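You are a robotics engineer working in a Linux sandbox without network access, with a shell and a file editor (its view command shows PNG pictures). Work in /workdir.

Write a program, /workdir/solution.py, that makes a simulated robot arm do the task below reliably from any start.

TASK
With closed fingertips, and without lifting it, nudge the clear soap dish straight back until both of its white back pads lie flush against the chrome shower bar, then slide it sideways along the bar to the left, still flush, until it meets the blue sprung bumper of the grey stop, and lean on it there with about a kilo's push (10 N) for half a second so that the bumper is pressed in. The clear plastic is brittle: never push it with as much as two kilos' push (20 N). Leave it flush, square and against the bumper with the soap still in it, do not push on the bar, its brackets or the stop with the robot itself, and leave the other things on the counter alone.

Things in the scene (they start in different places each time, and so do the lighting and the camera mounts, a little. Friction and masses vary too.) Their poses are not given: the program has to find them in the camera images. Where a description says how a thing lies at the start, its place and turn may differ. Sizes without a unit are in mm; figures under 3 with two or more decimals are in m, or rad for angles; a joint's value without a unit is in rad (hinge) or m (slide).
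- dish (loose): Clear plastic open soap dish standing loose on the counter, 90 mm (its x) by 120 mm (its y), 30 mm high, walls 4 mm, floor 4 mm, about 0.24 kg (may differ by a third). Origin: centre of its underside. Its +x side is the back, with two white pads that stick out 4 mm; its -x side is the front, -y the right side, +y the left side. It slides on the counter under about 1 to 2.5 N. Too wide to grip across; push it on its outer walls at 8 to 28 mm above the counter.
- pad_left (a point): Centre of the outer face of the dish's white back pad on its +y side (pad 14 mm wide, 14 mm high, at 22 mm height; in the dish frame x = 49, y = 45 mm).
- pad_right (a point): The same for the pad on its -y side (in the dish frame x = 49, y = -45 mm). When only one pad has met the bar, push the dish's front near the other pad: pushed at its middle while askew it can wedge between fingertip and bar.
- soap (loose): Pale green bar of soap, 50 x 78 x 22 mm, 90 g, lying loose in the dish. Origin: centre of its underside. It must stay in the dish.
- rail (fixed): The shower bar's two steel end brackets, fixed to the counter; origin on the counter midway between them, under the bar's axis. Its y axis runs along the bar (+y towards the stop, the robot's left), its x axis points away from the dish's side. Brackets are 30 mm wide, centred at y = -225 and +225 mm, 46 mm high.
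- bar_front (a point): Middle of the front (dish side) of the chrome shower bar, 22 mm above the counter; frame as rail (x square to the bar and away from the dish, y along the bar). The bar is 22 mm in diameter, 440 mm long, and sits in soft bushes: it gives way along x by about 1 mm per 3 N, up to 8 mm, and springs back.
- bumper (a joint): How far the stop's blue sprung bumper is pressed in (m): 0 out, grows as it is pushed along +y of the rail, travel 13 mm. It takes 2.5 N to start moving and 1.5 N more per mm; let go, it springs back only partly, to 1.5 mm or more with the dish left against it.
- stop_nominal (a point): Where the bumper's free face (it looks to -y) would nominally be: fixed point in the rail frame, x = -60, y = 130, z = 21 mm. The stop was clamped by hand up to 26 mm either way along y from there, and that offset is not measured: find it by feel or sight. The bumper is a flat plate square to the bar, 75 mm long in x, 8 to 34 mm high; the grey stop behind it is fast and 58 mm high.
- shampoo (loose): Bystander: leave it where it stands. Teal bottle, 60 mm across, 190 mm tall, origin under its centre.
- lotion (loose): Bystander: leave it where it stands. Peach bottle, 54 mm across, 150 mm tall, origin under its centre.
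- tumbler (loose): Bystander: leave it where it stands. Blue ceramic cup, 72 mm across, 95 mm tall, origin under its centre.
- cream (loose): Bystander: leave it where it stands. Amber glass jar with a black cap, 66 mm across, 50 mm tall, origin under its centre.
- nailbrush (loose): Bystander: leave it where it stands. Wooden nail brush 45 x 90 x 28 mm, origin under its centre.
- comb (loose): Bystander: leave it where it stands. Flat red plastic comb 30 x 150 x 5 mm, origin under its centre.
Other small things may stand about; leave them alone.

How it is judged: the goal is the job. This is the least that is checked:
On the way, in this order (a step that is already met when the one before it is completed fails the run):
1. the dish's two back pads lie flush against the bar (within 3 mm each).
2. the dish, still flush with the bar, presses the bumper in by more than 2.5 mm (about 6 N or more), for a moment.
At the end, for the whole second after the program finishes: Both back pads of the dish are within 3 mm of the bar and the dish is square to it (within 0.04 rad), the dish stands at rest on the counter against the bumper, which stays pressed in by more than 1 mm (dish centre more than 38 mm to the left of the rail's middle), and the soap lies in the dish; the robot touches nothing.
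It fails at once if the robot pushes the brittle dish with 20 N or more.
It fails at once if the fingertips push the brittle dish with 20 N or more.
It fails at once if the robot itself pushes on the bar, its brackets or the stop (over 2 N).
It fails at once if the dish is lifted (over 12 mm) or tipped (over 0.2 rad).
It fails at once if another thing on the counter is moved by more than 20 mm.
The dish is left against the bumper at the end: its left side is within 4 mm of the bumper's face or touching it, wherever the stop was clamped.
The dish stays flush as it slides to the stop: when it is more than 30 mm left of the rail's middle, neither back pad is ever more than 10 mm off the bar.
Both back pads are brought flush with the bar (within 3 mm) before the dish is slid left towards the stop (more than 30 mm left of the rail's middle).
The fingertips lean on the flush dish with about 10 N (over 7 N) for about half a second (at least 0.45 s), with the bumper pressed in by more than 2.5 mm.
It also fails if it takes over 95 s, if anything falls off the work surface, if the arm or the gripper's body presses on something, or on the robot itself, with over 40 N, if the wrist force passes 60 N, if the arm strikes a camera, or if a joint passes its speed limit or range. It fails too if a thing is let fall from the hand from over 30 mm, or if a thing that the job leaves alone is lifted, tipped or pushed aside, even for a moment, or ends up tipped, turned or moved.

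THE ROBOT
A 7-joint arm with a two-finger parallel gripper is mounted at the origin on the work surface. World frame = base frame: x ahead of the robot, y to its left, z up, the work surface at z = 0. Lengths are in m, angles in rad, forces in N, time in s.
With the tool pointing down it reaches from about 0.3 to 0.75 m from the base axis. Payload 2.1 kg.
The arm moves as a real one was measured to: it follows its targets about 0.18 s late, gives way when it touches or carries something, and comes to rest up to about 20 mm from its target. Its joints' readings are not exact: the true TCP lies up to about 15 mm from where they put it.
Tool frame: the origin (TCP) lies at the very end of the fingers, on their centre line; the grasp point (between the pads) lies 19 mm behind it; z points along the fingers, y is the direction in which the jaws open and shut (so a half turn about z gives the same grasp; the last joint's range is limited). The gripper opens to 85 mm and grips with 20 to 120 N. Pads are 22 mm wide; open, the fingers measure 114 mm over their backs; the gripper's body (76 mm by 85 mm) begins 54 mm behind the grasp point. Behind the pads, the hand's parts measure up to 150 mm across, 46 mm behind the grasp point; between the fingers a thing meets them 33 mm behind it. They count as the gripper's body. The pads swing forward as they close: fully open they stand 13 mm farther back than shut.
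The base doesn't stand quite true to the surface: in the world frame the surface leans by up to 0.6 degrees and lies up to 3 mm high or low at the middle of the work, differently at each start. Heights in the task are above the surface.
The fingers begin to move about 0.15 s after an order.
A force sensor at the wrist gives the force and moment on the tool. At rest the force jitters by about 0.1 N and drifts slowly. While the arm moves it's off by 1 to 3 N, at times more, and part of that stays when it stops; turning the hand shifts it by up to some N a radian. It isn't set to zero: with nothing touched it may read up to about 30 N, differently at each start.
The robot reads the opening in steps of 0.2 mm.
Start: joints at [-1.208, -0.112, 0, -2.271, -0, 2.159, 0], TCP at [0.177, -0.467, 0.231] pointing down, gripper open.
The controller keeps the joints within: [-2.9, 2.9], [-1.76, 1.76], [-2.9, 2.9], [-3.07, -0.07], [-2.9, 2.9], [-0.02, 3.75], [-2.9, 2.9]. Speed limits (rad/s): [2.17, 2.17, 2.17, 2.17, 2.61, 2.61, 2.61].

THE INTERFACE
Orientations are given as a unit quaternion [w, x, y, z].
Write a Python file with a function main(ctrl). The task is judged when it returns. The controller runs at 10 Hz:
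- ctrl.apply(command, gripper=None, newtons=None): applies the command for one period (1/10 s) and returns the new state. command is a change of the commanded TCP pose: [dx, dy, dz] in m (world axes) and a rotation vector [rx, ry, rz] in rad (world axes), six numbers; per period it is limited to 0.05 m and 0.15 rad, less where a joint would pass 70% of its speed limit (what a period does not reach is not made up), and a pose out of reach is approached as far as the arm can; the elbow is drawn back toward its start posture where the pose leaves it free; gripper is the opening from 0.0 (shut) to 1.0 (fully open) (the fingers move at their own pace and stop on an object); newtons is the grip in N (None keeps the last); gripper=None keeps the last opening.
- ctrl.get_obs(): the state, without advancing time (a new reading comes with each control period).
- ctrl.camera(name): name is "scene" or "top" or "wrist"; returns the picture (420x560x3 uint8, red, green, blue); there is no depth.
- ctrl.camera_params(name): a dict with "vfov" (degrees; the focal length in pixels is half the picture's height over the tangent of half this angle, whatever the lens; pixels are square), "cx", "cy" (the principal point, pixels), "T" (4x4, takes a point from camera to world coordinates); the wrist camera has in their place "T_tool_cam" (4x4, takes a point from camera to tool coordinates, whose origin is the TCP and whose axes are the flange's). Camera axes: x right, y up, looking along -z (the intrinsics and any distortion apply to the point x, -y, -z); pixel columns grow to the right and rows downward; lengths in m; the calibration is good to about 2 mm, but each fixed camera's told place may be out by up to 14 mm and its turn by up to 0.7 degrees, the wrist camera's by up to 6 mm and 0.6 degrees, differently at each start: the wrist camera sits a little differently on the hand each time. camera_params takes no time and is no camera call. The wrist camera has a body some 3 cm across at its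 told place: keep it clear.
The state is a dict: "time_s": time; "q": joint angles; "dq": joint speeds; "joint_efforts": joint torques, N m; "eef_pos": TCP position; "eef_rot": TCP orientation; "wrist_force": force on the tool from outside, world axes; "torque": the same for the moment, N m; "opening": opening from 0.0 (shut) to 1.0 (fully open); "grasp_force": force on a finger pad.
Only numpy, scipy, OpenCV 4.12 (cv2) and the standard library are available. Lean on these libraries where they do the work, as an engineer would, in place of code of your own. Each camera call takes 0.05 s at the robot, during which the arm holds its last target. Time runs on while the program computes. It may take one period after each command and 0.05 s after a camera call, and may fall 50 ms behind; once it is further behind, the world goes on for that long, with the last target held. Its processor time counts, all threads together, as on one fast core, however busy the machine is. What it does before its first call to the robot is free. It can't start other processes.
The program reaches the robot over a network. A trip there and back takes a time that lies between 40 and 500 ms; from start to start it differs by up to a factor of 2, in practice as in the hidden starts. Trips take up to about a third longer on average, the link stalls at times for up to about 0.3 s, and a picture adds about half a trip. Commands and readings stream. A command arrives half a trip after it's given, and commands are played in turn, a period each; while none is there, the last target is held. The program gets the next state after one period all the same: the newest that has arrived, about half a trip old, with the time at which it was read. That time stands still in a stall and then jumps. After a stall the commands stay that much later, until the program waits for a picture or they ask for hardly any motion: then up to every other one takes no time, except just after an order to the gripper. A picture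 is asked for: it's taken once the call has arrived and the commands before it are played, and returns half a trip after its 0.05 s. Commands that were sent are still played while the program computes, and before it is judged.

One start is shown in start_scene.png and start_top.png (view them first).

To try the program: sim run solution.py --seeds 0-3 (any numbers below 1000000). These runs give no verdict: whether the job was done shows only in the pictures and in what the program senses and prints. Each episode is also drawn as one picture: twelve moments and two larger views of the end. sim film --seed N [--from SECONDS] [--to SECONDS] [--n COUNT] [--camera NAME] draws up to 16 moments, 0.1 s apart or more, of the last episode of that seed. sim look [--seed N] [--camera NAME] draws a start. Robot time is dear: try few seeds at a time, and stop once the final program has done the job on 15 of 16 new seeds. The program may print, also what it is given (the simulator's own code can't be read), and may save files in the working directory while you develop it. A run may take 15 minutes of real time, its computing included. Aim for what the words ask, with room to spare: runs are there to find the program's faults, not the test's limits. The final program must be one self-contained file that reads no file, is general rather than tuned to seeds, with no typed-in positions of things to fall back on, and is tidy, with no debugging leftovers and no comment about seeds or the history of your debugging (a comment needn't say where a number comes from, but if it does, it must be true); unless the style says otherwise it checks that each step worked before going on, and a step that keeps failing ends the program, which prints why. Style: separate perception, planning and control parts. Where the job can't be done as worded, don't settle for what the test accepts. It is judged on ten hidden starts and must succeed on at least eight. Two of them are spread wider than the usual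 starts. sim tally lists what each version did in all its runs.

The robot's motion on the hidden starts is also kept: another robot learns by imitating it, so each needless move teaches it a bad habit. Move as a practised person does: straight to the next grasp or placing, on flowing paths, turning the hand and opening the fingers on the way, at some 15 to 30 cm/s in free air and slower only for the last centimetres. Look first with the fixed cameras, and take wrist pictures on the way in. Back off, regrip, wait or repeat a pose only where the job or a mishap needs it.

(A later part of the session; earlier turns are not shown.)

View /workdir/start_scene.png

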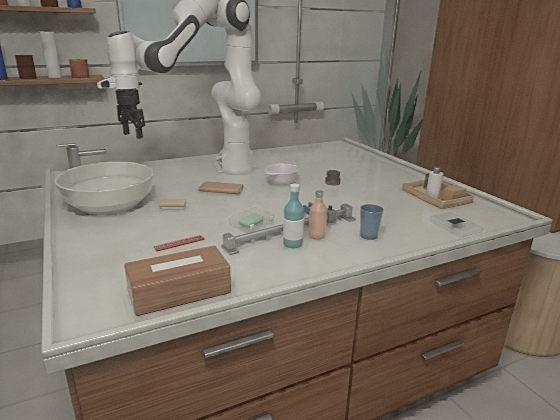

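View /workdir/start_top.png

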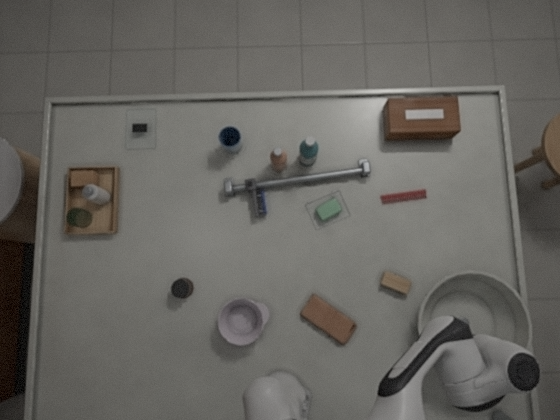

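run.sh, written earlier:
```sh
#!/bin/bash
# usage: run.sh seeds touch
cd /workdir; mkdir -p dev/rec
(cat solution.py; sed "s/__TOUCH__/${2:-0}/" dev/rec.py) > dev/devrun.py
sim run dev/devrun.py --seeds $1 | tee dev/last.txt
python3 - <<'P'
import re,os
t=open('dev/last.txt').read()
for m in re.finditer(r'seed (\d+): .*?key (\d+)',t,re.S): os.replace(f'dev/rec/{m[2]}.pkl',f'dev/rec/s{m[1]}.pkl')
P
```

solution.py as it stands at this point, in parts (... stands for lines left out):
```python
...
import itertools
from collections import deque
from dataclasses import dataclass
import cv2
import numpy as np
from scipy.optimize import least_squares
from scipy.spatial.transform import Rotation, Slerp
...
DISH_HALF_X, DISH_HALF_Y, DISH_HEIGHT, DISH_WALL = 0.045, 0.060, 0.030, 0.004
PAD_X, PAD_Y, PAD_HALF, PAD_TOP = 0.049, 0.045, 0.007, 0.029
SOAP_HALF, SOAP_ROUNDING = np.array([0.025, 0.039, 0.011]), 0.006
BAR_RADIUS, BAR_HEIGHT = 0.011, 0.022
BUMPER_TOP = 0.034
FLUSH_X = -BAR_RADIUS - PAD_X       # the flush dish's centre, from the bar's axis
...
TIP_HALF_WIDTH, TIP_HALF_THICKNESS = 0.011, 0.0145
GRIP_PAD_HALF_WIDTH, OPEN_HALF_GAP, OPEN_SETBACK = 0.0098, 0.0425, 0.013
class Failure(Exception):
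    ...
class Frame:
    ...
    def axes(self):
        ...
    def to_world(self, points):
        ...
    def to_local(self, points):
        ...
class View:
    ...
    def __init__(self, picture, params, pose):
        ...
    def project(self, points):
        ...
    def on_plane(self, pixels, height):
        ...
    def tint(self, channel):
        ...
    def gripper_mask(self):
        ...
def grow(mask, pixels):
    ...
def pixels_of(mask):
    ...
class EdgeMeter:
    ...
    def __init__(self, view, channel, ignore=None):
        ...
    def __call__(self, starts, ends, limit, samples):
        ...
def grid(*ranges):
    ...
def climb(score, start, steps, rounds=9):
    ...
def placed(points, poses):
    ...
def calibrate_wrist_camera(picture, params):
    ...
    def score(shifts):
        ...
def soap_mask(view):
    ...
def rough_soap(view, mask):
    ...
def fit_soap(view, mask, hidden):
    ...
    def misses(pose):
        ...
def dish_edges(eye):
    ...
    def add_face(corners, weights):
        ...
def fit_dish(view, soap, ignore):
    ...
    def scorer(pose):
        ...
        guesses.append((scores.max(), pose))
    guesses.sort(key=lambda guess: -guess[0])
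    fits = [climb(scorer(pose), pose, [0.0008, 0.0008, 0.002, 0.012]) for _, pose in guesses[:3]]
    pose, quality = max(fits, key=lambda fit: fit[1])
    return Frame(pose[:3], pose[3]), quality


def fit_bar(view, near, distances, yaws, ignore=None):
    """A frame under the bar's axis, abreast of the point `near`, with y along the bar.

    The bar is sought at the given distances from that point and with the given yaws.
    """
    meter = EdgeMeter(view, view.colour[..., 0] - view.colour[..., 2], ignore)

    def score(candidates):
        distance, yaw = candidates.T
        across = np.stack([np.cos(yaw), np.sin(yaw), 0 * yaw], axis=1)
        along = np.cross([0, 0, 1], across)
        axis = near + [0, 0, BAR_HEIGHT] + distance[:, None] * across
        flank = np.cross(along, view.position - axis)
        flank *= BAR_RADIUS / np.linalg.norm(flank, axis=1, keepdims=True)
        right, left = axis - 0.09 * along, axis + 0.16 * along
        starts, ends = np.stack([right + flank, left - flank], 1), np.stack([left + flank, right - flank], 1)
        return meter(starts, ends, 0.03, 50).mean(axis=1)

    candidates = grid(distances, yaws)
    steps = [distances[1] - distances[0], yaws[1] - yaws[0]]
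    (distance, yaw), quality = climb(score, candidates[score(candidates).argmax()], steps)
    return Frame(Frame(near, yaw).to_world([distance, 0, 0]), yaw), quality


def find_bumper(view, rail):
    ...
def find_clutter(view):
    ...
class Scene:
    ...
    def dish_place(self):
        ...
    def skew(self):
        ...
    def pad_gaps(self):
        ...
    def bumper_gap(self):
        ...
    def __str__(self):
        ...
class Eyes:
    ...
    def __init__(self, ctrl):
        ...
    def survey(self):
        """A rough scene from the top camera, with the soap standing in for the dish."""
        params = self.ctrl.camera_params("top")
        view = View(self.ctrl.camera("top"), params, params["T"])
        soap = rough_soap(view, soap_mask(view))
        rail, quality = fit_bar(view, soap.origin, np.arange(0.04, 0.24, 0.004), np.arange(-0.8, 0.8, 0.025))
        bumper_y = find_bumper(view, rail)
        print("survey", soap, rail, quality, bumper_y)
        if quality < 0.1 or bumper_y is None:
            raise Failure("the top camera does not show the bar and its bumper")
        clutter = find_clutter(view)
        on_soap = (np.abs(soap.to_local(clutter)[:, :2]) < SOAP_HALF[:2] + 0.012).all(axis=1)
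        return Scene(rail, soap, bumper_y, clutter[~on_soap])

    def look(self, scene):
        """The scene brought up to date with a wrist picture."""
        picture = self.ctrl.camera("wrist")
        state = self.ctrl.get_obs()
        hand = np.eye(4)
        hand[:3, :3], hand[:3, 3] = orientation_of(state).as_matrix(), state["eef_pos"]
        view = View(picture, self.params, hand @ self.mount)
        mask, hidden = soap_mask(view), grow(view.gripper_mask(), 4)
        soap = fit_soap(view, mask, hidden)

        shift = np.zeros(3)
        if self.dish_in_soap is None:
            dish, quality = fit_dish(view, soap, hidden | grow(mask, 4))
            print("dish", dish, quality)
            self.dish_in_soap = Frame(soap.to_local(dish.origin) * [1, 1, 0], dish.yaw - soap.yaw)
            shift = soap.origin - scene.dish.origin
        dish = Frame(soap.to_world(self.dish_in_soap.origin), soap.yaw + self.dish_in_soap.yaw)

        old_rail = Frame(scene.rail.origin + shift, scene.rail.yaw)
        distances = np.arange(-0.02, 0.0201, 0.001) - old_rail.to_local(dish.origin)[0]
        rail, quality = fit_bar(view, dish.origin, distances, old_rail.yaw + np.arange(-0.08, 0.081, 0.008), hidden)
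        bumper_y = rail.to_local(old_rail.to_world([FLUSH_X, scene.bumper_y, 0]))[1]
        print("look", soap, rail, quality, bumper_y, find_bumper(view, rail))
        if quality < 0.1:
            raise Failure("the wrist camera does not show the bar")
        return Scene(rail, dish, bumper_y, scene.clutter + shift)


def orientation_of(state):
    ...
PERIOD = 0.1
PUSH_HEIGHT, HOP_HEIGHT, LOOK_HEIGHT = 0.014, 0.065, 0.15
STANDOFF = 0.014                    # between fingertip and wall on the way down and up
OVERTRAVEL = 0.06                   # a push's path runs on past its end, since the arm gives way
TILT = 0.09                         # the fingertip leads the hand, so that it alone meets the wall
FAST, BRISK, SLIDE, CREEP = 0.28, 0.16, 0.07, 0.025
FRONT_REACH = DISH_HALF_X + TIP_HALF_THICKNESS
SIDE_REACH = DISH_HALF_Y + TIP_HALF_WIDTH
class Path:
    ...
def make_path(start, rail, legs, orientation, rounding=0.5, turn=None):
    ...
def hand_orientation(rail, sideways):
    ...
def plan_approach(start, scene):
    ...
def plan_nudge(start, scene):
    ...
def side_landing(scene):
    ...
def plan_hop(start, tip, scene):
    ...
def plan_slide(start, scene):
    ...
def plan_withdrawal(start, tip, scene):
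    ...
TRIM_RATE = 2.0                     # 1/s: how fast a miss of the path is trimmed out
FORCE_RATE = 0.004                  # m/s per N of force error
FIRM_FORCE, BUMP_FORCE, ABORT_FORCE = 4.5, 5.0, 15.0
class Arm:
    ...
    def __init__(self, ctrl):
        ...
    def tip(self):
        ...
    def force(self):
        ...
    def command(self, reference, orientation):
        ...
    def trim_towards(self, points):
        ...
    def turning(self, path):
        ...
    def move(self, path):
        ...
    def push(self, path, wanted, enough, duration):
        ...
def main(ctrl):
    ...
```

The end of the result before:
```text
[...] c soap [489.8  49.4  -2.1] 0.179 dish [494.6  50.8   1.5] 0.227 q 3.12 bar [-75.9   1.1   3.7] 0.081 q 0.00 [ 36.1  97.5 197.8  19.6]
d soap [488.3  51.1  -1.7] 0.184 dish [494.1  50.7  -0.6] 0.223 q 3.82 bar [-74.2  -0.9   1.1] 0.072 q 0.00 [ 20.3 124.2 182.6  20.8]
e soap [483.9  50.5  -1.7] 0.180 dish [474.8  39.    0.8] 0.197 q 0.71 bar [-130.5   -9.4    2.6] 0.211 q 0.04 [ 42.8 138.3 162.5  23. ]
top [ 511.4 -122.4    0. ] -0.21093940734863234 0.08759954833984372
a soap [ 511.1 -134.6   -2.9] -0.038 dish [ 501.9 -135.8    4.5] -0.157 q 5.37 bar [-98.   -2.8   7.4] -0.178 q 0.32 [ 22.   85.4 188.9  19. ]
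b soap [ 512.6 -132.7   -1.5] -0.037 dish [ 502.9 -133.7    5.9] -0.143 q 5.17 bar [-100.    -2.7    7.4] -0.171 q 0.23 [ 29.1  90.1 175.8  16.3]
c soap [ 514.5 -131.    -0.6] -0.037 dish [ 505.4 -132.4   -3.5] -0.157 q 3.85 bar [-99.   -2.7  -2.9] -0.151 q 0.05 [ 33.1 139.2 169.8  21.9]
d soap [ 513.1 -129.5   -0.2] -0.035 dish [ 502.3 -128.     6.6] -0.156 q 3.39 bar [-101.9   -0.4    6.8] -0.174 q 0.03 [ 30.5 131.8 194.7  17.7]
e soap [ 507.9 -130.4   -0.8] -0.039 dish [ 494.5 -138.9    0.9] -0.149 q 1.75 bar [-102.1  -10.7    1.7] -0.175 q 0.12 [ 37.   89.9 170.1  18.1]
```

```bash
cd /workdir; python3 - <<'E'
s=open('solution.py').read()
s=s.replace('''def fit_bar(view, near, distances, yaws, ignore=None):''','''def fit_bar(meter, limit, near, distances, yaws):''')
s=s.replace('''    meter = EdgeMeter(view, view.colour[..., 0] - view.colour[..., 2], ignore)

    def score(c''','''    def score(c''').replace("np.cross(along, view.position - axis)","np.cross(along, meter.view.position - axis)").replace("meter(starts, ends, 0.03, 50)","meter(starts, ends, limit, 50)")
s=s.replace('''        rail, quality = fit_bar(view, soap.origin, np.arange(0.04''','''        brightness = EdgeMeter(view, np.log(view.grey))
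        rail, quality = fit_bar(brightness, 0.15, soap.origin, np.arange(0.04''')
s=s.replace('''np.arange(-0.02, 0.0201, 0.001) - old''','''np.arange(-0.03, 0.0301, 0.001) - old''')
s=s.replace('''        rail, quality = fit_bar(view, dish.origin, distances, old_rail.yaw + np.arange(-0.08, 0.081, 0.008), hidden)''','''        redness = EdgeMeter(view, view.colour[..., 0] - view.colour[..., 2], hidden)
        rail, quality = fit_bar(redness, 0.03, dish.origin, distances, old_rail.yaw + np.arange(-0.08, 0.081, 0.008))''')
open('solution.py','w').write(s)
E
dev/run.sh 0-1 1
cat > dev/log.py <<'E'
import sys,pickle,numpy as np
from scipy.spatial.transform import Rotation as R
np.set_printoptions(precision=1,suppress=True,linewidth=200,formatter={'float':'{:6.1f}'.format})
D=pickle.load(open(f'dev/rec/s{sys.argv[1]}.pkl','rb'))
_,o,yaw,*_=D['scenes'][0]; A=R.from_euler('z',yaw).as_matrix()
pics=[p[1] for p in D['pics']]
a,b=(float(x) for x in sys.argv[2:4]) if len(sys.argv)>2 else (0,99)
for i,((c,s),(r,t,f,q)) in enumerate(zip(D['log'],D['ref'])):
    if i>=D.get('end',1e9) or not a<=s['time_s']<=b: continue
    if i in pics: print('picture')
    e=(R.from_quat(s['eef_rot'],scalar_first=True)*R.from_quat(q).inv()).as_rotvec()@A
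    print('%5.2f'%s['time_s'],'ref',(r-o)@A*1000,'tip',(s['eef_pos']-o)@A*1000,'trim',t@A*1000,'F',f@A,'rot',(e*1000).round().astype(int))
E
python3 dev/log.py 0
```

```text
seed 0: ran (11.27 s, 0.07 s of it while the program computed)
  peaks (forces smoothed over 0.04 s; joint_speed as a share of its limit): {'wrist_N': 8.86, 'joint_speed': 0.34}
  printed:
    Traceback (most recent call last):
      File "/workdir/dev/devrun.py", line 636, in main
        _main(Rec())
        ~~~~~^^^^^^^
      File "/workdir/dev/devrun.py", line 605, in main
        scene = eyes.look(scene)
      File "/workdir/dev/devrun.py", line 633, in look
        sc=ol(self,*a,**k); S['scene']=sc; D['scenes'].append((len(D['log']),sc.rail.origin,sc.rail.yaw,sc.dish.origin,sc.dish.yaw,sc.bumper_y)); return sc
      File "/workdir/dev/devrun.py", line 371, in look
        raise Failure("the wrist camera does not show the bar")
    program.Failure: the wrist camera does not show the bar
    survey Frame(origin=array([ 0.5109, -0.1226,  0.    ]), yaw=np.float64(-0.05961590325147844)) Frame(origin=array([ 0.6143, -0.1425,  0.    ]), yaw=np.float64(-0.1895458221435542)) 0.5931967 0.2146693248950623
    dish Frame(origin=array([ 0.503 , -0.1345,  0.0057]), yaw=np.float64(-0.1495439871146613)) 5.060367288440466
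    look Frame(origin=array([ 0.5118, -0.1331, -0.0017]), yaw=np.float64(-0.04273856719278654)) Frame(origin=array([ 0.5991, -0.1519, -0.0017]), yaw=np.float64(-0.1785791473388668)) 0.3152585 0.2170860899128625 None
    pads 39.0 and 36.4 mm from the bar, skew 0.029 rad, 157.1 mm to the bumper
    nudge True [-0.1195 -0.0013  0.0144] [ 6.4727 -2.3343 -4.6905]
    look Frame(origin=array([ 0.5421, -0.1369, -0.0005]), yaw=np.float64(-0.06350193610266691)) Frame(origin=array([ 0.595 , -0.1483, -0.0005]), yaw=np.float64(-0.16422160339355435)) 0.0930208 0.21506243991832139 None
    key 75927288
seed 1: ran (11.62 s, 0.07 s of it while the program computed)
  peaks (forces smoothed over 0.04 s; joint_speed as a share of its limit): {'wrist_N': 17.7, 'joint_speed': 0.28}
  printed:
    Traceback (most recent call last):
      File "/workdir/dev/devrun.py", line 636, in main
        _main(Rec())
        ~~~~~^^^^^^^
      File "/workdir/dev/devrun.py", line 604, in main
        arm.move(plan_hop(arm.reference, arm.tip, scene))
        ~~~~~~~~^^^^^^^^^^^^^^^^^^^^^^^^^^^^^^^^^^^^^^^^^
      File "/workdir/dev/devrun.py", line 556, in move
        raise Failure("the arm did not get where it was sent")
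    program.Failure: the arm did not get where it was sent
    survey Frame(origin=array([0.4663, 0.0736, 0.    ]), yaw=np.float64(0.1834681505022051)) Frame(origin=array([0.5919, 0.0979, 0.    ]), yaw=np.float64(0.19143257141113362)) 0.77920425 0.16747139350917536
    dish Frame(origin=array([0.4945, 0.0479, 0.0031]), yaw=np.float64(0.22413562649743093)) 5.159583774022758
    look Frame(origin=array([ 0.4893,  0.0473, -0.0043]), yaw=np.float64(0.18254285305993057)) Frame(origin=array([ 0.6048,  0.0709, -0.0043]), yaw=np.float64(0.20600874328613353)) 0.24426678 0.16700019516795325 0.17286374068471233
    pads 53.4 and 51.8 mm from the bar, skew 0.018 rad, 107.0 mm to the bumper
    nudge True [-0.1224 -0.0013  0.014 ] [ 6.7492  1.1936 -3.2785]
    key 78221972
seed 0 drawn, picture: /workdir/pics/film_5_0.png
seed 1 drawn, picture: /workdir/pics/film_5_1.png
2 run
picture
 0.37 ref [-359.3 -383.9  231.8] tip [-359.5 -384.4  231.8] trim [   0.0    0.0    0.0] F [   0.1    0.0    0.1] rot [0 0 2]
 0.47 ref [-358.2 -381.7  231.8] tip [-359.5 -384.4  231.8] trim [  -0.0    0.0   -0.0] F [   0.2   -0.2   -0.2] rot [0 1 9]
 0.57 ref [-355.5 -376.2  231.8] tip [-359.5 -384.4  231.8] trim [  -0.0    0.0   -0.0] F [   0.0    0.1    0.0] rot [-1  3 19]
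 0.66 ref [-350.7 -366.1  231.8] tip [-359.6 -384.3  231.6] trim [  -0.0    0.0   -0.0] F [   0.1   -0.1   -0.3] rot [-1  6 34]
 0.77 ref [-343.4 -350.9  231.8] tip [-359.5 -383.2  230.7] trim [   0.0   -0.0    0.0] F [   1.0    0.4   -0.6] rot [ 0 10 53]
 0.87 ref [-333.9 -331.2  231.8] tip [-357.2 -379.4  228.8] trim [   0.1   -0.0    0.2] F [   0.7    1.1    0.4] rot [ 3 16 68]
 0.97 ref [-322.9 -308.2  231.8] tip [-351.1 -370.4  226.6] trim [   0.1   -0.1    0.8] F [   1.3    1.6    0.8] rot [ 7 21 79]
 1.07 ref [-310.9 -283.5  231.8] tip [-340.6 -353.9  225.5] trim [  -0.2    0.1    1.9] F [   0.7   -0.2    0.0] rot [12 25 87]
 1.17 ref [-298.8 -258.3  231.6] tip [-329.3 -335.1  225.8] trim [  -0.8    0.4    3.1] F [  -0.5    0.5    0.8] rot [15 28 98]
 1.26 ref [-286.7 -233.2  230.8] tip [-317.1 -313.0  227.2] trim [  -1.9    0.9    4.3] F [   0.2    0.2    0.1] rot [ 15  29 109]
 1.37 ref [-274.7 -208.3  228.7] tip [-302.8 -284.6  229.4] trim [  -3.2    1.5    5.3] F [  -0.1   -2.0    0.6] rot [ 14  30 114]
 1.48 ref [-262.9 -183.6  224.9] tip [-289.9 -255.2  231.3] trim [  -4.6    2.2    5.7] F [  -0.8   -0.4   -0.6] rot [ 14  30 116]
 1.57 ref [-251.2 -159.3  219.2] tip [-280.1 -230.4  232.0] trim [  -5.8    2.8    5.7] F [  -0.1   -0.2   -0.4] rot [ 13  32 122]
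 1.68 ref [-239.6 -135.2  211.8] tip [-269.0 -201.8  230.9] trim [  -6.7    3.2    5.4] F [  -0.8    0.4   -0.5] rot [ 12  32 121]
 1.77 ref [-228.1 -111.3  203.2] tip [-259.8 -178.1  227.7] trim [  -7.2    3.3    4.7] F [  -0.4   -1.6    0.2] rot [ 10  32 123]
 1.87 ref [-216.6  -87.6  194.0] tip [-249.8 -152.8  221.8] trim [  -7.3    3.2    4.0] F [  -1.8   -0.0   -0.5] rot [  8  31 121]
 1.97 ref [-205.3  -64.0  184.6] tip [-239.7 -128.1  213.8] trim [  -7.1    2.9    3.1] F [  -2.7    0.6    0.0] rot [  5  31 117]
 2.07 ref [-194.5  -41.6  175.7] tip [-230.4 -104.0  205.1] trim [  -6.7    2.4    2.4] F [  -2.1    0.6    0.5] rot [  1  29 111]
 2.17 ref [-184.9  -21.5  167.8] tip [-221.7  -80.6  197.1] trim [  -5.8    1.7    1.7] F [  -0.9    0.0    0.4] rot [ -7  26 104]
 2.27 ref [-177.0   -5.2  161.3] tip [-212.6  -58.2  189.0] trim [  -4.6    0.8    0.9] F [  -1.4   -0.7   -0.9] rot [-14  22  96]
 2.37 ref [-171.3    6.6  156.6] tip [-203.1  -37.2  180.7] trim [  -3.1   -0.3    0.0] F [  -1.3   -0.3    0.4] rot [-18  19  86]
 2.47 ref [-167.8   13.9  153.7] tip [-194.5  -18.3  171.8] trim [  -1.5   -1.4   -0.9] F [  -2.3   -0.8   -0.1] rot [-16  14  74]
 2.57 ref [-166.1   17.5  152.3] tip [-188.2   -2.9  163.0] trim [   0.2   -2.5   -1.5] F [  -2.4   -0.2   -0.2] rot [-9 11 61]
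 2.66 ref [-165.5   18.7  151.8] tip [-183.9    6.3  156.5] trim [   2.2   -3.5   -1.6] F [  -2.2   -0.5    0.3] rot [-6 10 49]
 2.77 ref [-165.4   18.9  151.7] tip [-179.2   12.4  151.5] trim [   4.3   -4.3   -1.3] F [  -2.7   -0.2    1.1] rot [-4  9 34]
 2.87 ref [-165.4   18.9  151.7] tip [-175.9   14.6  149.6] trim [   4.3   -4.3   -1.3] F [  -2.3    0.5   -0.0] rot [-3  9 25]
 2.97 ref [-165.4   18.9  151.7] tip [-172.9   15.1  149.0] trim [   4.3   -4.3   -1.3] F [  -2.5   -0.0   -0.5] rot [-2  9 19]
 3.07 ref [-165.4   18.9  151.7] tip [-170.9   14.5  149.2] trim [   4.3   -4.3   -1.3] F [  -2.6    0.2   -0.1] rot [ 0  9 16]
 3.17 ref [-165.4   18.9  151.7] tip [-170.0   14.0  149.4] trim [   4.3   -4.3   -1.3] F [  -2.2    0.6    0.3] rot [ 1  8 15]
 3.27 ref [-165.4   18.9  151.7] tip [-169.8   13.9  149.5] trim [   4.3   -4.3   -1.3] F [  -2.3    0.4    0.1] rot [ 2  9 14]
 3.37 ref [-165.4   18.9  151.7] tip [-169.8   14.0  149.6] trim [   4.3   -4.3   -1.3] F [  -2.2    0.9   -0.2] rot [ 2  9 14]
 3.47 ref [-165.4   18.9  151.7] tip [-169.8   14.3  149.8] trim [   4.3   -4.3   -1.3] F [  -2.0    0.3    0.1] rot [ 2  8 14]
 3.57 ref [-165.4   18.9  151.7] tip [-169.8   14.4  149.9] trim [   4.3   -4.3   -1.3] F [  -2.2    0.5   -0.2] rot [ 2  8 14]
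 3.67 ref [-165.4   18.9  151.7] tip [-169.8   14.5  149.9] trim [   4.3   -4.3   -1.3] F [  -2.3    0.4    0.1] rot [ 3  9 14]
 3.77 ref [-165.4   18.9  151.7] tip [-169.8   14.5  149.9] trim [   4.3   -4.3   -1.3] F [  -2.1    0.4   -0.1] rot [ 3  9 14]
 3.87 ref [-165.4   18.9  151.7] tip [-169.9   14.5  149.8] trim [   4.3   -4.3   -1.3] F [  -2.1    0.5    0.0] rot [ 3  9 14]
 3.96 ref [-165.4   18.9  151.7] tip [-169.9   14.5  149.8] trim [   4.3   -4.3   -1.3] F [  -2.3    0.5   -0.2] rot [ 4  9 14]
picture
 4.33 ref [-165.5   18.6  150.4] tip [-169.9   14.7  149.7] trim [   5.2   -3.5   -1.1] F [   0.2   -0.1    0.3] rot [ 5 10 14]
 4.42 ref [-165.9   17.4  145.2] tip [-169.9   14.6  149.6] trim [   6.0   -2.8   -1.4] F [   0.2   -0.1    0.1] rot [ 5 10 12]
 4.53 ref [-166.6   15.0  134.9] tip [-169.5   14.6  149.2] trim [   6.9   -2.1   -1.6] F [   0.1   -0.3    0.1] rot [ 4  9 11]
 4.62 ref [-167.6   11.7  120.6] tip [-168.5   14.5  147.4] trim [   7.7   -1.4   -1.8] F [  -0.1    0.2   -0.6] rot [ 3  7 10]
 4.73 ref [-168.7    8.0  105.1] tip [-166.3   13.5  141.7] trim [   8.2   -0.8   -2.0] F [  -0.5    0.1   -1.2] rot [2 4 9]
 4.83 ref [-169.7    4.5   89.8] tip [-164.3   11.5  132.6] trim [   8.2   -0.2   -2.1] F [  -0.3   -0.4   -0.2] rot [1 2 9]
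 4.92 ref [-170.6    1.6   75.4] tip [-163.4    8.3  118.3] trim [   7.7    0.4   -2.2] F [  -0.4   -0.3   -0.9] rot [ 1  2 10]
 5.03 ref [-171.2   -0.3   63.0] tip [-163.9    4.8  101.6] trim [   6.9    0.9   -2.3] F [  -0.5    0.2    0.3] rot [ 2  4 11]
 5.12 ref [-171.4   -1.1   52.5] tip [-165.1    1.7   84.9] trim [   5.9    1.4   -2.3] F [   1.4    0.6    1.0] rot [ 3  7 12]
 5.22 ref [-171.5   -1.3   43.2] tip [-166.5   -0.4   69.9] trim [   4.9    1.8   -2.4] F [  -1.0    0.8    0.3] rot [ 4  9 12]
 5.33 ref [-171.5   -1.3   34.2] tip [-167.9   -1.3   56.4] trim [   4.0    2.0   -2.3] F [   0.4    0.2    0.5] rot [ 5 11 12]
 5.42 ref [-171.2   -1.3   25.8] tip [-168.8   -1.2   46.9] trim [   3.3    2.1   -2.3] F [   0.6   -0.0    0.4] rot [ 5 12 12]
 5.53 ref [-170.1   -1.3   19.2] tip [-169.4   -0.7   38.1] trim [   2.8    2.1   -2.3] F [   0.4    0.3   -0.8] rot [ 4 12 12]
 5.62 ref [-167.8   -1.3   15.5] tip [-170.0   -0.3   30.0] trim [   2.4    2.0   -2.3] F [   0.7   -0.4   -0.3] rot [ 4 11 12]
 5.72 ref [-164.4   -1.3   14.2] tip [-170.9    0.1   22.6] trim [   2.1    1.8   -2.3] F [  -0.7    0.1   -0.8] rot [ 4 12 12]
 5.83 ref [-160.4   -1.3   14.0] tip [-171.9    0.3   16.2] trim [   2.1    1.5   -2.3] F [  -0.3   -0.1    0.3] rot [ 4 13 12]
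 5.92 ref [-156.4   -1.3   14.0] tip [-172.2    0.5   13.1] trim [   2.7    1.2   -2.0] F [  -0.1   -0.1   -0.1] rot [ 5 14 12]
 6.03 ref [-152.4   -1.3   14.0] tip [-169.7    0.3   12.0] trim [   3.5    0.8   -1.5] F [   0.2   -0.4   -0.2] rot [ 4 13 12]
 6.12 ref [-148.4   -1.3   14.0] tip [-165.2   -0.0   12.8] trim [   3.9    0.5   -0.8] F [   0.3   -0.5   -0.3] rot [ 3  8 13]
 6.22 ref [-144.4   -1.3   14.0] tip [-159.4   -0.4   14.0] trim [   4.0    0.2   -0.5] F [   0.4    0.5   -0.4] rot [ 2  1 14]
 6.33 ref [-140.4   -1.3   14.0] tip [-154.2   -0.8   14.7] trim [   4.0    0.0   -0.5] F [   1.4    0.1   -0.8] rot [ 1 -4 14]
 6.42 ref [-136.4   -1.3   14.0] tip [-150.5   -1.1   14.7] trim [   4.0   -0.1   -0.6] F [   1.7   -0.2   -0.6] rot [ 1 -5 15]
 6.53 ref [-132.4   -1.3   14.0] tip [-146.9   -1.4   14.7] trim [   4.0   -0.1   -0.8] F [   1.5    0.2   -0.7] rot [ 1 -5 15]
 6.62 ref [-128.4   -1.3   14.0] tip [-143.1   -1.6   14.8] trim [   4.0   -0.1   -0.9] F [   1.6   -0.3   -1.1] rot [ 0 -5 16]
 6.72 ref [-124.5   -1.3   14.0] tip [-139.4   -1.8   14.8] trim [   4.0   -0.0   -1.1] F [   1.0   -0.0   -1.4] rot [-1 -5 17]
 6.83 ref [-120.9   -1.3   14.0] tip [-135.0   -2.0   14.9] trim [   4.0    0.1   -1.2] F [   0.8   -0.3   -1.4] rot [-1 -6 18]
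 6.92 ref [-117.8   -1.3   14.0] tip [-131.0   -2.1   14.9] trim [   4.0    0.2   -1.4] F [   1.7   -0.5   -1.8] rot [-2 -6 18]
 7.03 ref [-115.1   -1.3   14.0] tip [-126.8   -2.2   14.9] trim [   4.0    0.4   -1.6] F [   0.7    0.3   -1.5] rot [-2 -6 20]
 7.12 ref [-112.6   -1.3   14.0] tip [-123.7   -2.2   14.7] trim [   4.0    0.5   -1.8] F [   1.5   -0.3   -1.9] rot [-3 -6 20]
 7.22 ref [-110.1   -1.3   14.0] tip [-121.5   -1.9   14.2] trim [   4.0    0.7   -1.9] F [   3.0   -1.0   -3.1] rot [-3 -4 21]
 7.33 ref [-107.6   -1.3   14.0] tip [-120.5   -1.3   14.2] trim [   4.0    0.8   -2.0] F [   3.3   -1.0   -3.2] rot [-4  0 22]
 7.42 ref [-105.1   -1.3   14.0] tip [-120.1   -1.2   14.2] trim [   4.0    0.8   -2.0] F [   5.2   -0.9   -3.7] rot [-4  3 22]
 7.53 ref [-104.4   -1.3   14.0] tip [-119.9   -1.2   14.3] trim [   4.0    1.0   -1.3] F [   5.8   -0.9   -4.5] rot [-5  7 23]
 7.62 ref [-103.9   -1.3   14.0] tip [-119.6   -1.3   14.4] trim [   4.0    1.2   -0.5] F [   6.7   -1.0   -4.5] rot [-5 11 23]
 7.73 ref [-103.8   -1.3   14.0] tip [-119.5   -1.3   14.4] trim [   4.0    1.4    0.3] F [   6.8   -1.1   -4.7] rot [-6 14 24]
 7.83 ref [-104.3   -1.3   14.0] tip [-119.5   -1.3   14.5] trim [   7.0    1.4    0.3] F [   6.7   -0.9   -3.9] rot [-7 16 24]
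 7.93 ref [-106.7   -1.3   14.0] tip [-119.5   -1.3   14.5] trim [   9.6    1.4    0.2] F [   6.9   -1.1   -4.0] rot [-9 17 23]
 8.03 ref [-111.3   -1.3   14.0] tip [-119.2   -1.3   14.6] trim [  11.2    1.4    0.1] F [   7.8   -0.4   -4.5] rot [-13  19  21]
 8.12 ref [-117.8   -1.3   14.0] tip [-119.2   -1.3   14.5] trim [  11.5    1.4   -0.1] F [   7.4   -1.0   -4.5] rot [-16  21  17]
 8.22 ref [-124.3   -1.3   15.0] tip [-119.2   -1.2   14.6] trim [  11.5    1.4   -0.1] F [   7.3   -1.4   -5.1] rot [-20  21  12]
 8.32 ref [-129.4   -1.3   19.3] tip [-119.3   -1.1   14.5] trim [  11.5    1.4   -0.2] F [   5.9   -1.0   -5.5] rot [-24  21   4]
 8.43 ref [-132.2   -1.5   28.4] tip [-119.5   -0.9   14.4] trim [  11.5    1.3   -0.2] F [   3.8   -0.6   -4.1] rot [-27  21  -4]
 8.53 ref [-132.2   -3.3   40.2] tip [-119.9   -0.7   14.3] trim [  11.5    1.2   -0.3] F [   2.8   -0.3   -1.4] rot [-30  21  -8]
 8.62 ref [-129.2   -8.7   50.2] tip [-120.7   -0.7   15.0] trim [  11.5    1.1   -0.3] F [   1.6    0.1    2.1] rot [-30  20  -9]
 8.72 ref [-123.4  -18.4   56.0] tip [-120.7   -1.5   19.0] trim [  11.5    1.0   -0.4] F [   1.5   -1.2    1.8] rot [-29  18 -10]
 8.82 ref [-115.8  -31.2   58.6] tip [-120.9   -4.2   26.2] trim [  11.4    1.0   -1.2] F [   2.2   -1.9    2.6] rot [-29  20 -10]
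 8.93 ref [-107.7  -44.9   60.2] tip [-117.7  -12.6   38.5] trim [   9.4    1.6   -1.8] F [   2.0   -0.6   -0.9] rot [-30  11 -10]
 9.03 ref [ -99.7  -58.5   61.8] tip [-111.1  -24.1   48.4] trim [   6.8    2.9   -0.4] F [  -0.2    0.2   -2.9] rot [-32   2 -10]
 9.13 ref [ -92.4  -70.8   63.3] tip [-105.3  -37.2   54.8] trim [   5.4    2.4    1.5] F [  -0.6   -0.0   -1.2] rot [-31  -2 -11]
 9.22 ref [ -87.2  -79.6   64.4] tip [-101.4  -49.1   59.7] trim [   4.3    1.8    2.4] F [   0.4    0.1    0.1] rot [-30  -4 -11]
 9.32 ref [ -84.6  -83.9   64.9] tip [ -97.0  -61.8   64.1] trim [   3.7    1.5    2.7] F [  -0.5   -0.3   -0.8] rot [-28  -4 -11]
 9.43 ref [ -84.0  -85.0   65.0] tip [ -92.1  -73.6   67.2] trim [   3.6    1.4    2.3] F [  -0.2   -0.1   -1.6] rot [-25  -4 -12]
 9.53 ref [ -84.0  -85.0   65.0] tip [ -88.8  -80.5   68.1] trim [   3.6    1.4    2.3] F [  -0.4    0.3   -0.6] rot [-22  -4 -12]
 9.63 ref [ -84.0  -85.0   65.0] tip [ -86.5  -84.1   67.6] trim [   3.6    1.4    2.3] F [  -0.7    0.3   -0.8] rot [-21  -4 -12]
 9.72 ref [ -84.0  -85.0   65.0] tip [ -85.6  -84.4   66.5] trim [   3.6    1.4    2.3] F [  -0.1   -0.1   -0.2] rot [-20  -3 -12]
```

```bash
cd /workdir; python3 dev/log.py 1 7.4 11; sim film --seed 1 --from 7.5 --to 11.5 --n 8 --camera wrist; python3 -c "
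import cv2,numpy as np,pickle,sys
from solution import *
D=pickle.load(open('dev/rec/s0.pkl','rb'))
im=[p[2][...,::-1] for p in D['pics'][2:]]
c=[]
for p in D['pics'][2:]:
  v=View(p[2],D['par']['wrist'],np.eye(4)); c.append(cv2.cvtColor(np.clip(128+900*(v.colour[...,2]-v.colour[...,0]),0,255).astype(np.uint8),8))
cv2.imwrite('m.png',np.vstack([np.hstack(im),np.hstack(c)]))"
```

View /workdir/m.png

View /workdir/pics/film_5_1.png

```text
 7.43 ref [-129.9   -0.8   14.0] tip [-138.3   -1.8   13.3] trim [  10.7    0.5   -0.2] F [   0.7    0.0   -0.1] rot [-4 -5 21]
 7.54 ref [-125.9   -0.8   14.0] tip [-134.0   -1.9   13.5] trim [  10.7    0.7   -0.1] F [   1.3    0.1    0.1] rot [-5 -4 23]
 7.64 ref [-122.2   -0.8   14.0] tip [-130.0   -1.9   13.6] trim [  10.7    1.0    0.0] F [   1.2    0.3    0.0] rot [-6 -4 24]
 7.74 ref [-118.9   -0.8   14.0] tip [-126.1   -1.9   13.7] trim [  10.7    1.2    0.1] F [   1.0    0.5   -0.8] rot [-6 -4 24]
 7.84 ref [-116.1   -0.8   14.0] tip [-123.5   -1.2   13.7] trim [  10.7    1.4    0.2] F [   4.0    0.1   -1.9] rot [-6 -1 25]
 7.93 ref [-113.5   -0.8   14.0] tip [-123.1   -1.3   13.8] trim [  10.7    1.5    0.2] F [   4.6    0.2   -2.1] rot [-6  5 24]
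 8.04 ref [-112.5   -0.8   14.0] tip [-122.8   -1.3   13.9] trim [  10.7    1.4    0.6] F [   6.0    0.3   -3.0] rot [-7 10 23]
 8.14 ref [-112.1   -0.8   14.0] tip [-122.5   -1.3   13.9] trim [  10.7    1.4    1.1] F [   6.6    0.0   -3.8] rot [-7 14 22]
 8.23 ref [-111.9   -0.8   14.0] tip [-122.4   -1.3   14.0] trim [  10.7    1.4    1.8] F [   6.9   -0.2   -3.3] rot [-7 17 20]
 8.34 ref [-112.5   -0.8   14.0] tip [-122.3   -1.3   14.0] trim [  12.7    1.5    1.8] F [   6.8    0.3   -3.2] rot [-7 19 19]
 8.44 ref [-114.9   -0.9   14.0] tip [-122.3   -1.3   14.1] trim [  14.2    1.6    1.8] F [   7.4   -0.0   -3.0] rot [-9 20 17]
 8.54 ref [-119.5   -1.0   14.0] tip [-122.2   -1.3   14.1] trim [  14.7    1.6    1.8] F [   7.6    0.1   -3.2] rot [-13  21  14]
 8.64 ref [-125.6   -1.1   14.7] tip [-122.2   -1.2   14.1] trim [  14.7    1.7    1.8] F [   7.3    0.1   -3.3] rot [-16  22  10]
 8.74 ref [-131.2   -1.2   18.1] tip [-122.2   -1.2   14.1] trim [  14.7    1.7    1.9] F [   7.1   -0.6   -3.3] rot [-20  22   4]
 8.84 ref [-134.6   -1.3   26.1] tip [-122.3   -1.0   14.0] trim [  14.7    1.7    1.9] F [   5.9   -0.8   -3.9] rot [-23  22  -4]
 8.94 ref [-135.4   -2.4   37.7] tip [-122.3   -0.9   14.1] trim [  14.7    1.7    2.0] F [   5.1   -0.0   -2.4] rot [-26  22  -8]
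 9.04 ref [-133.0   -6.7   48.4] tip [-123.1   -0.7   14.4] trim [  14.8    1.7    2.0] F [   3.1    0.6    2.5] rot [-27  21 -10]
 9.14 ref [-127.5  -15.5   55.1] tip [-123.6   -0.8   17.4] trim [  14.8    1.6    2.0] F [   2.8   -0.8    2.2] rot [-27  22 -11]
 9.22 ref [-119.9  -27.7   58.1] tip [-123.7   -1.8   23.4] trim [  14.7    1.6    1.4] F [   2.2   -1.1    2.0] rot [-28  24 -11]
 9.34 ref [-111.4  -41.1   59.8] tip [-123.3   -6.9   35.0] trim [  13.8    1.7    0.0] F [   4.5   -1.2    1.0] rot [-27  24  -9]
 9.43 ref [-103.0  -54.6   61.4] tip [-122.2  -13.8   42.4] trim [  11.4    2.6   -0.1] F [   5.8   -2.1    0.1] rot [-29  25  -9]
 9.54 ref [ -95.1  -67.3   62.9] tip [-120.6  -26.1   48.2] trim [   9.9    3.1    1.9] F [   7.4   -2.2   -0.0] rot [-25  32  -7]
 9.63 ref [ -88.9  -77.1   64.1] tip [-119.7  -36.8   51.5] trim [   9.6    3.4    3.7] F [   9.6   -1.9   -0.5] rot [-23  37  -7]
 9.74 ref [ -85.4  -82.7   64.7] tip [-118.3  -49.5   55.3] trim [  10.3    4.0    5.2] F [  10.8   -1.9   -2.3] rot [-18  45  -6]
 9.84 ref [ -84.2  -84.7   65.0] tip [-116.8  -59.7   58.6] trim [  12.0    5.2    6.1] F [  13.0   -2.0   -3.4] rot [-13  53  -5]
 9.93 ref [ -84.0  -85.0   65.0] tip [-115.6  -66.6   61.1] trim [  14.4    6.8    6.6] F [  14.2   -2.5   -3.4] rot [-7 60 -5]
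10.04 ref [ -84.0  -85.0   65.0] tip [-114.4  -70.3   63.1] trim [  14.4    6.8    6.6] F [  15.5   -2.3   -4.7] rot [-2 67 -4]
10.13 ref [ -84.0  -85.0   65.0] tip [-113.7  -70.5   64.2] trim [  14.4    6.8    6.6] F [  16.8   -1.8   -5.2] rot [ 0 71 -4]
10.23 ref [ -84.0  -85.0   65.0] tip [-113.4  -70.5   64.8] trim [  14.4    6.8    6.6] F [  16.9   -1.9   -5.3] rot [ 1 73 -3]
picture: /workdir/pics/part_0_1.png
```

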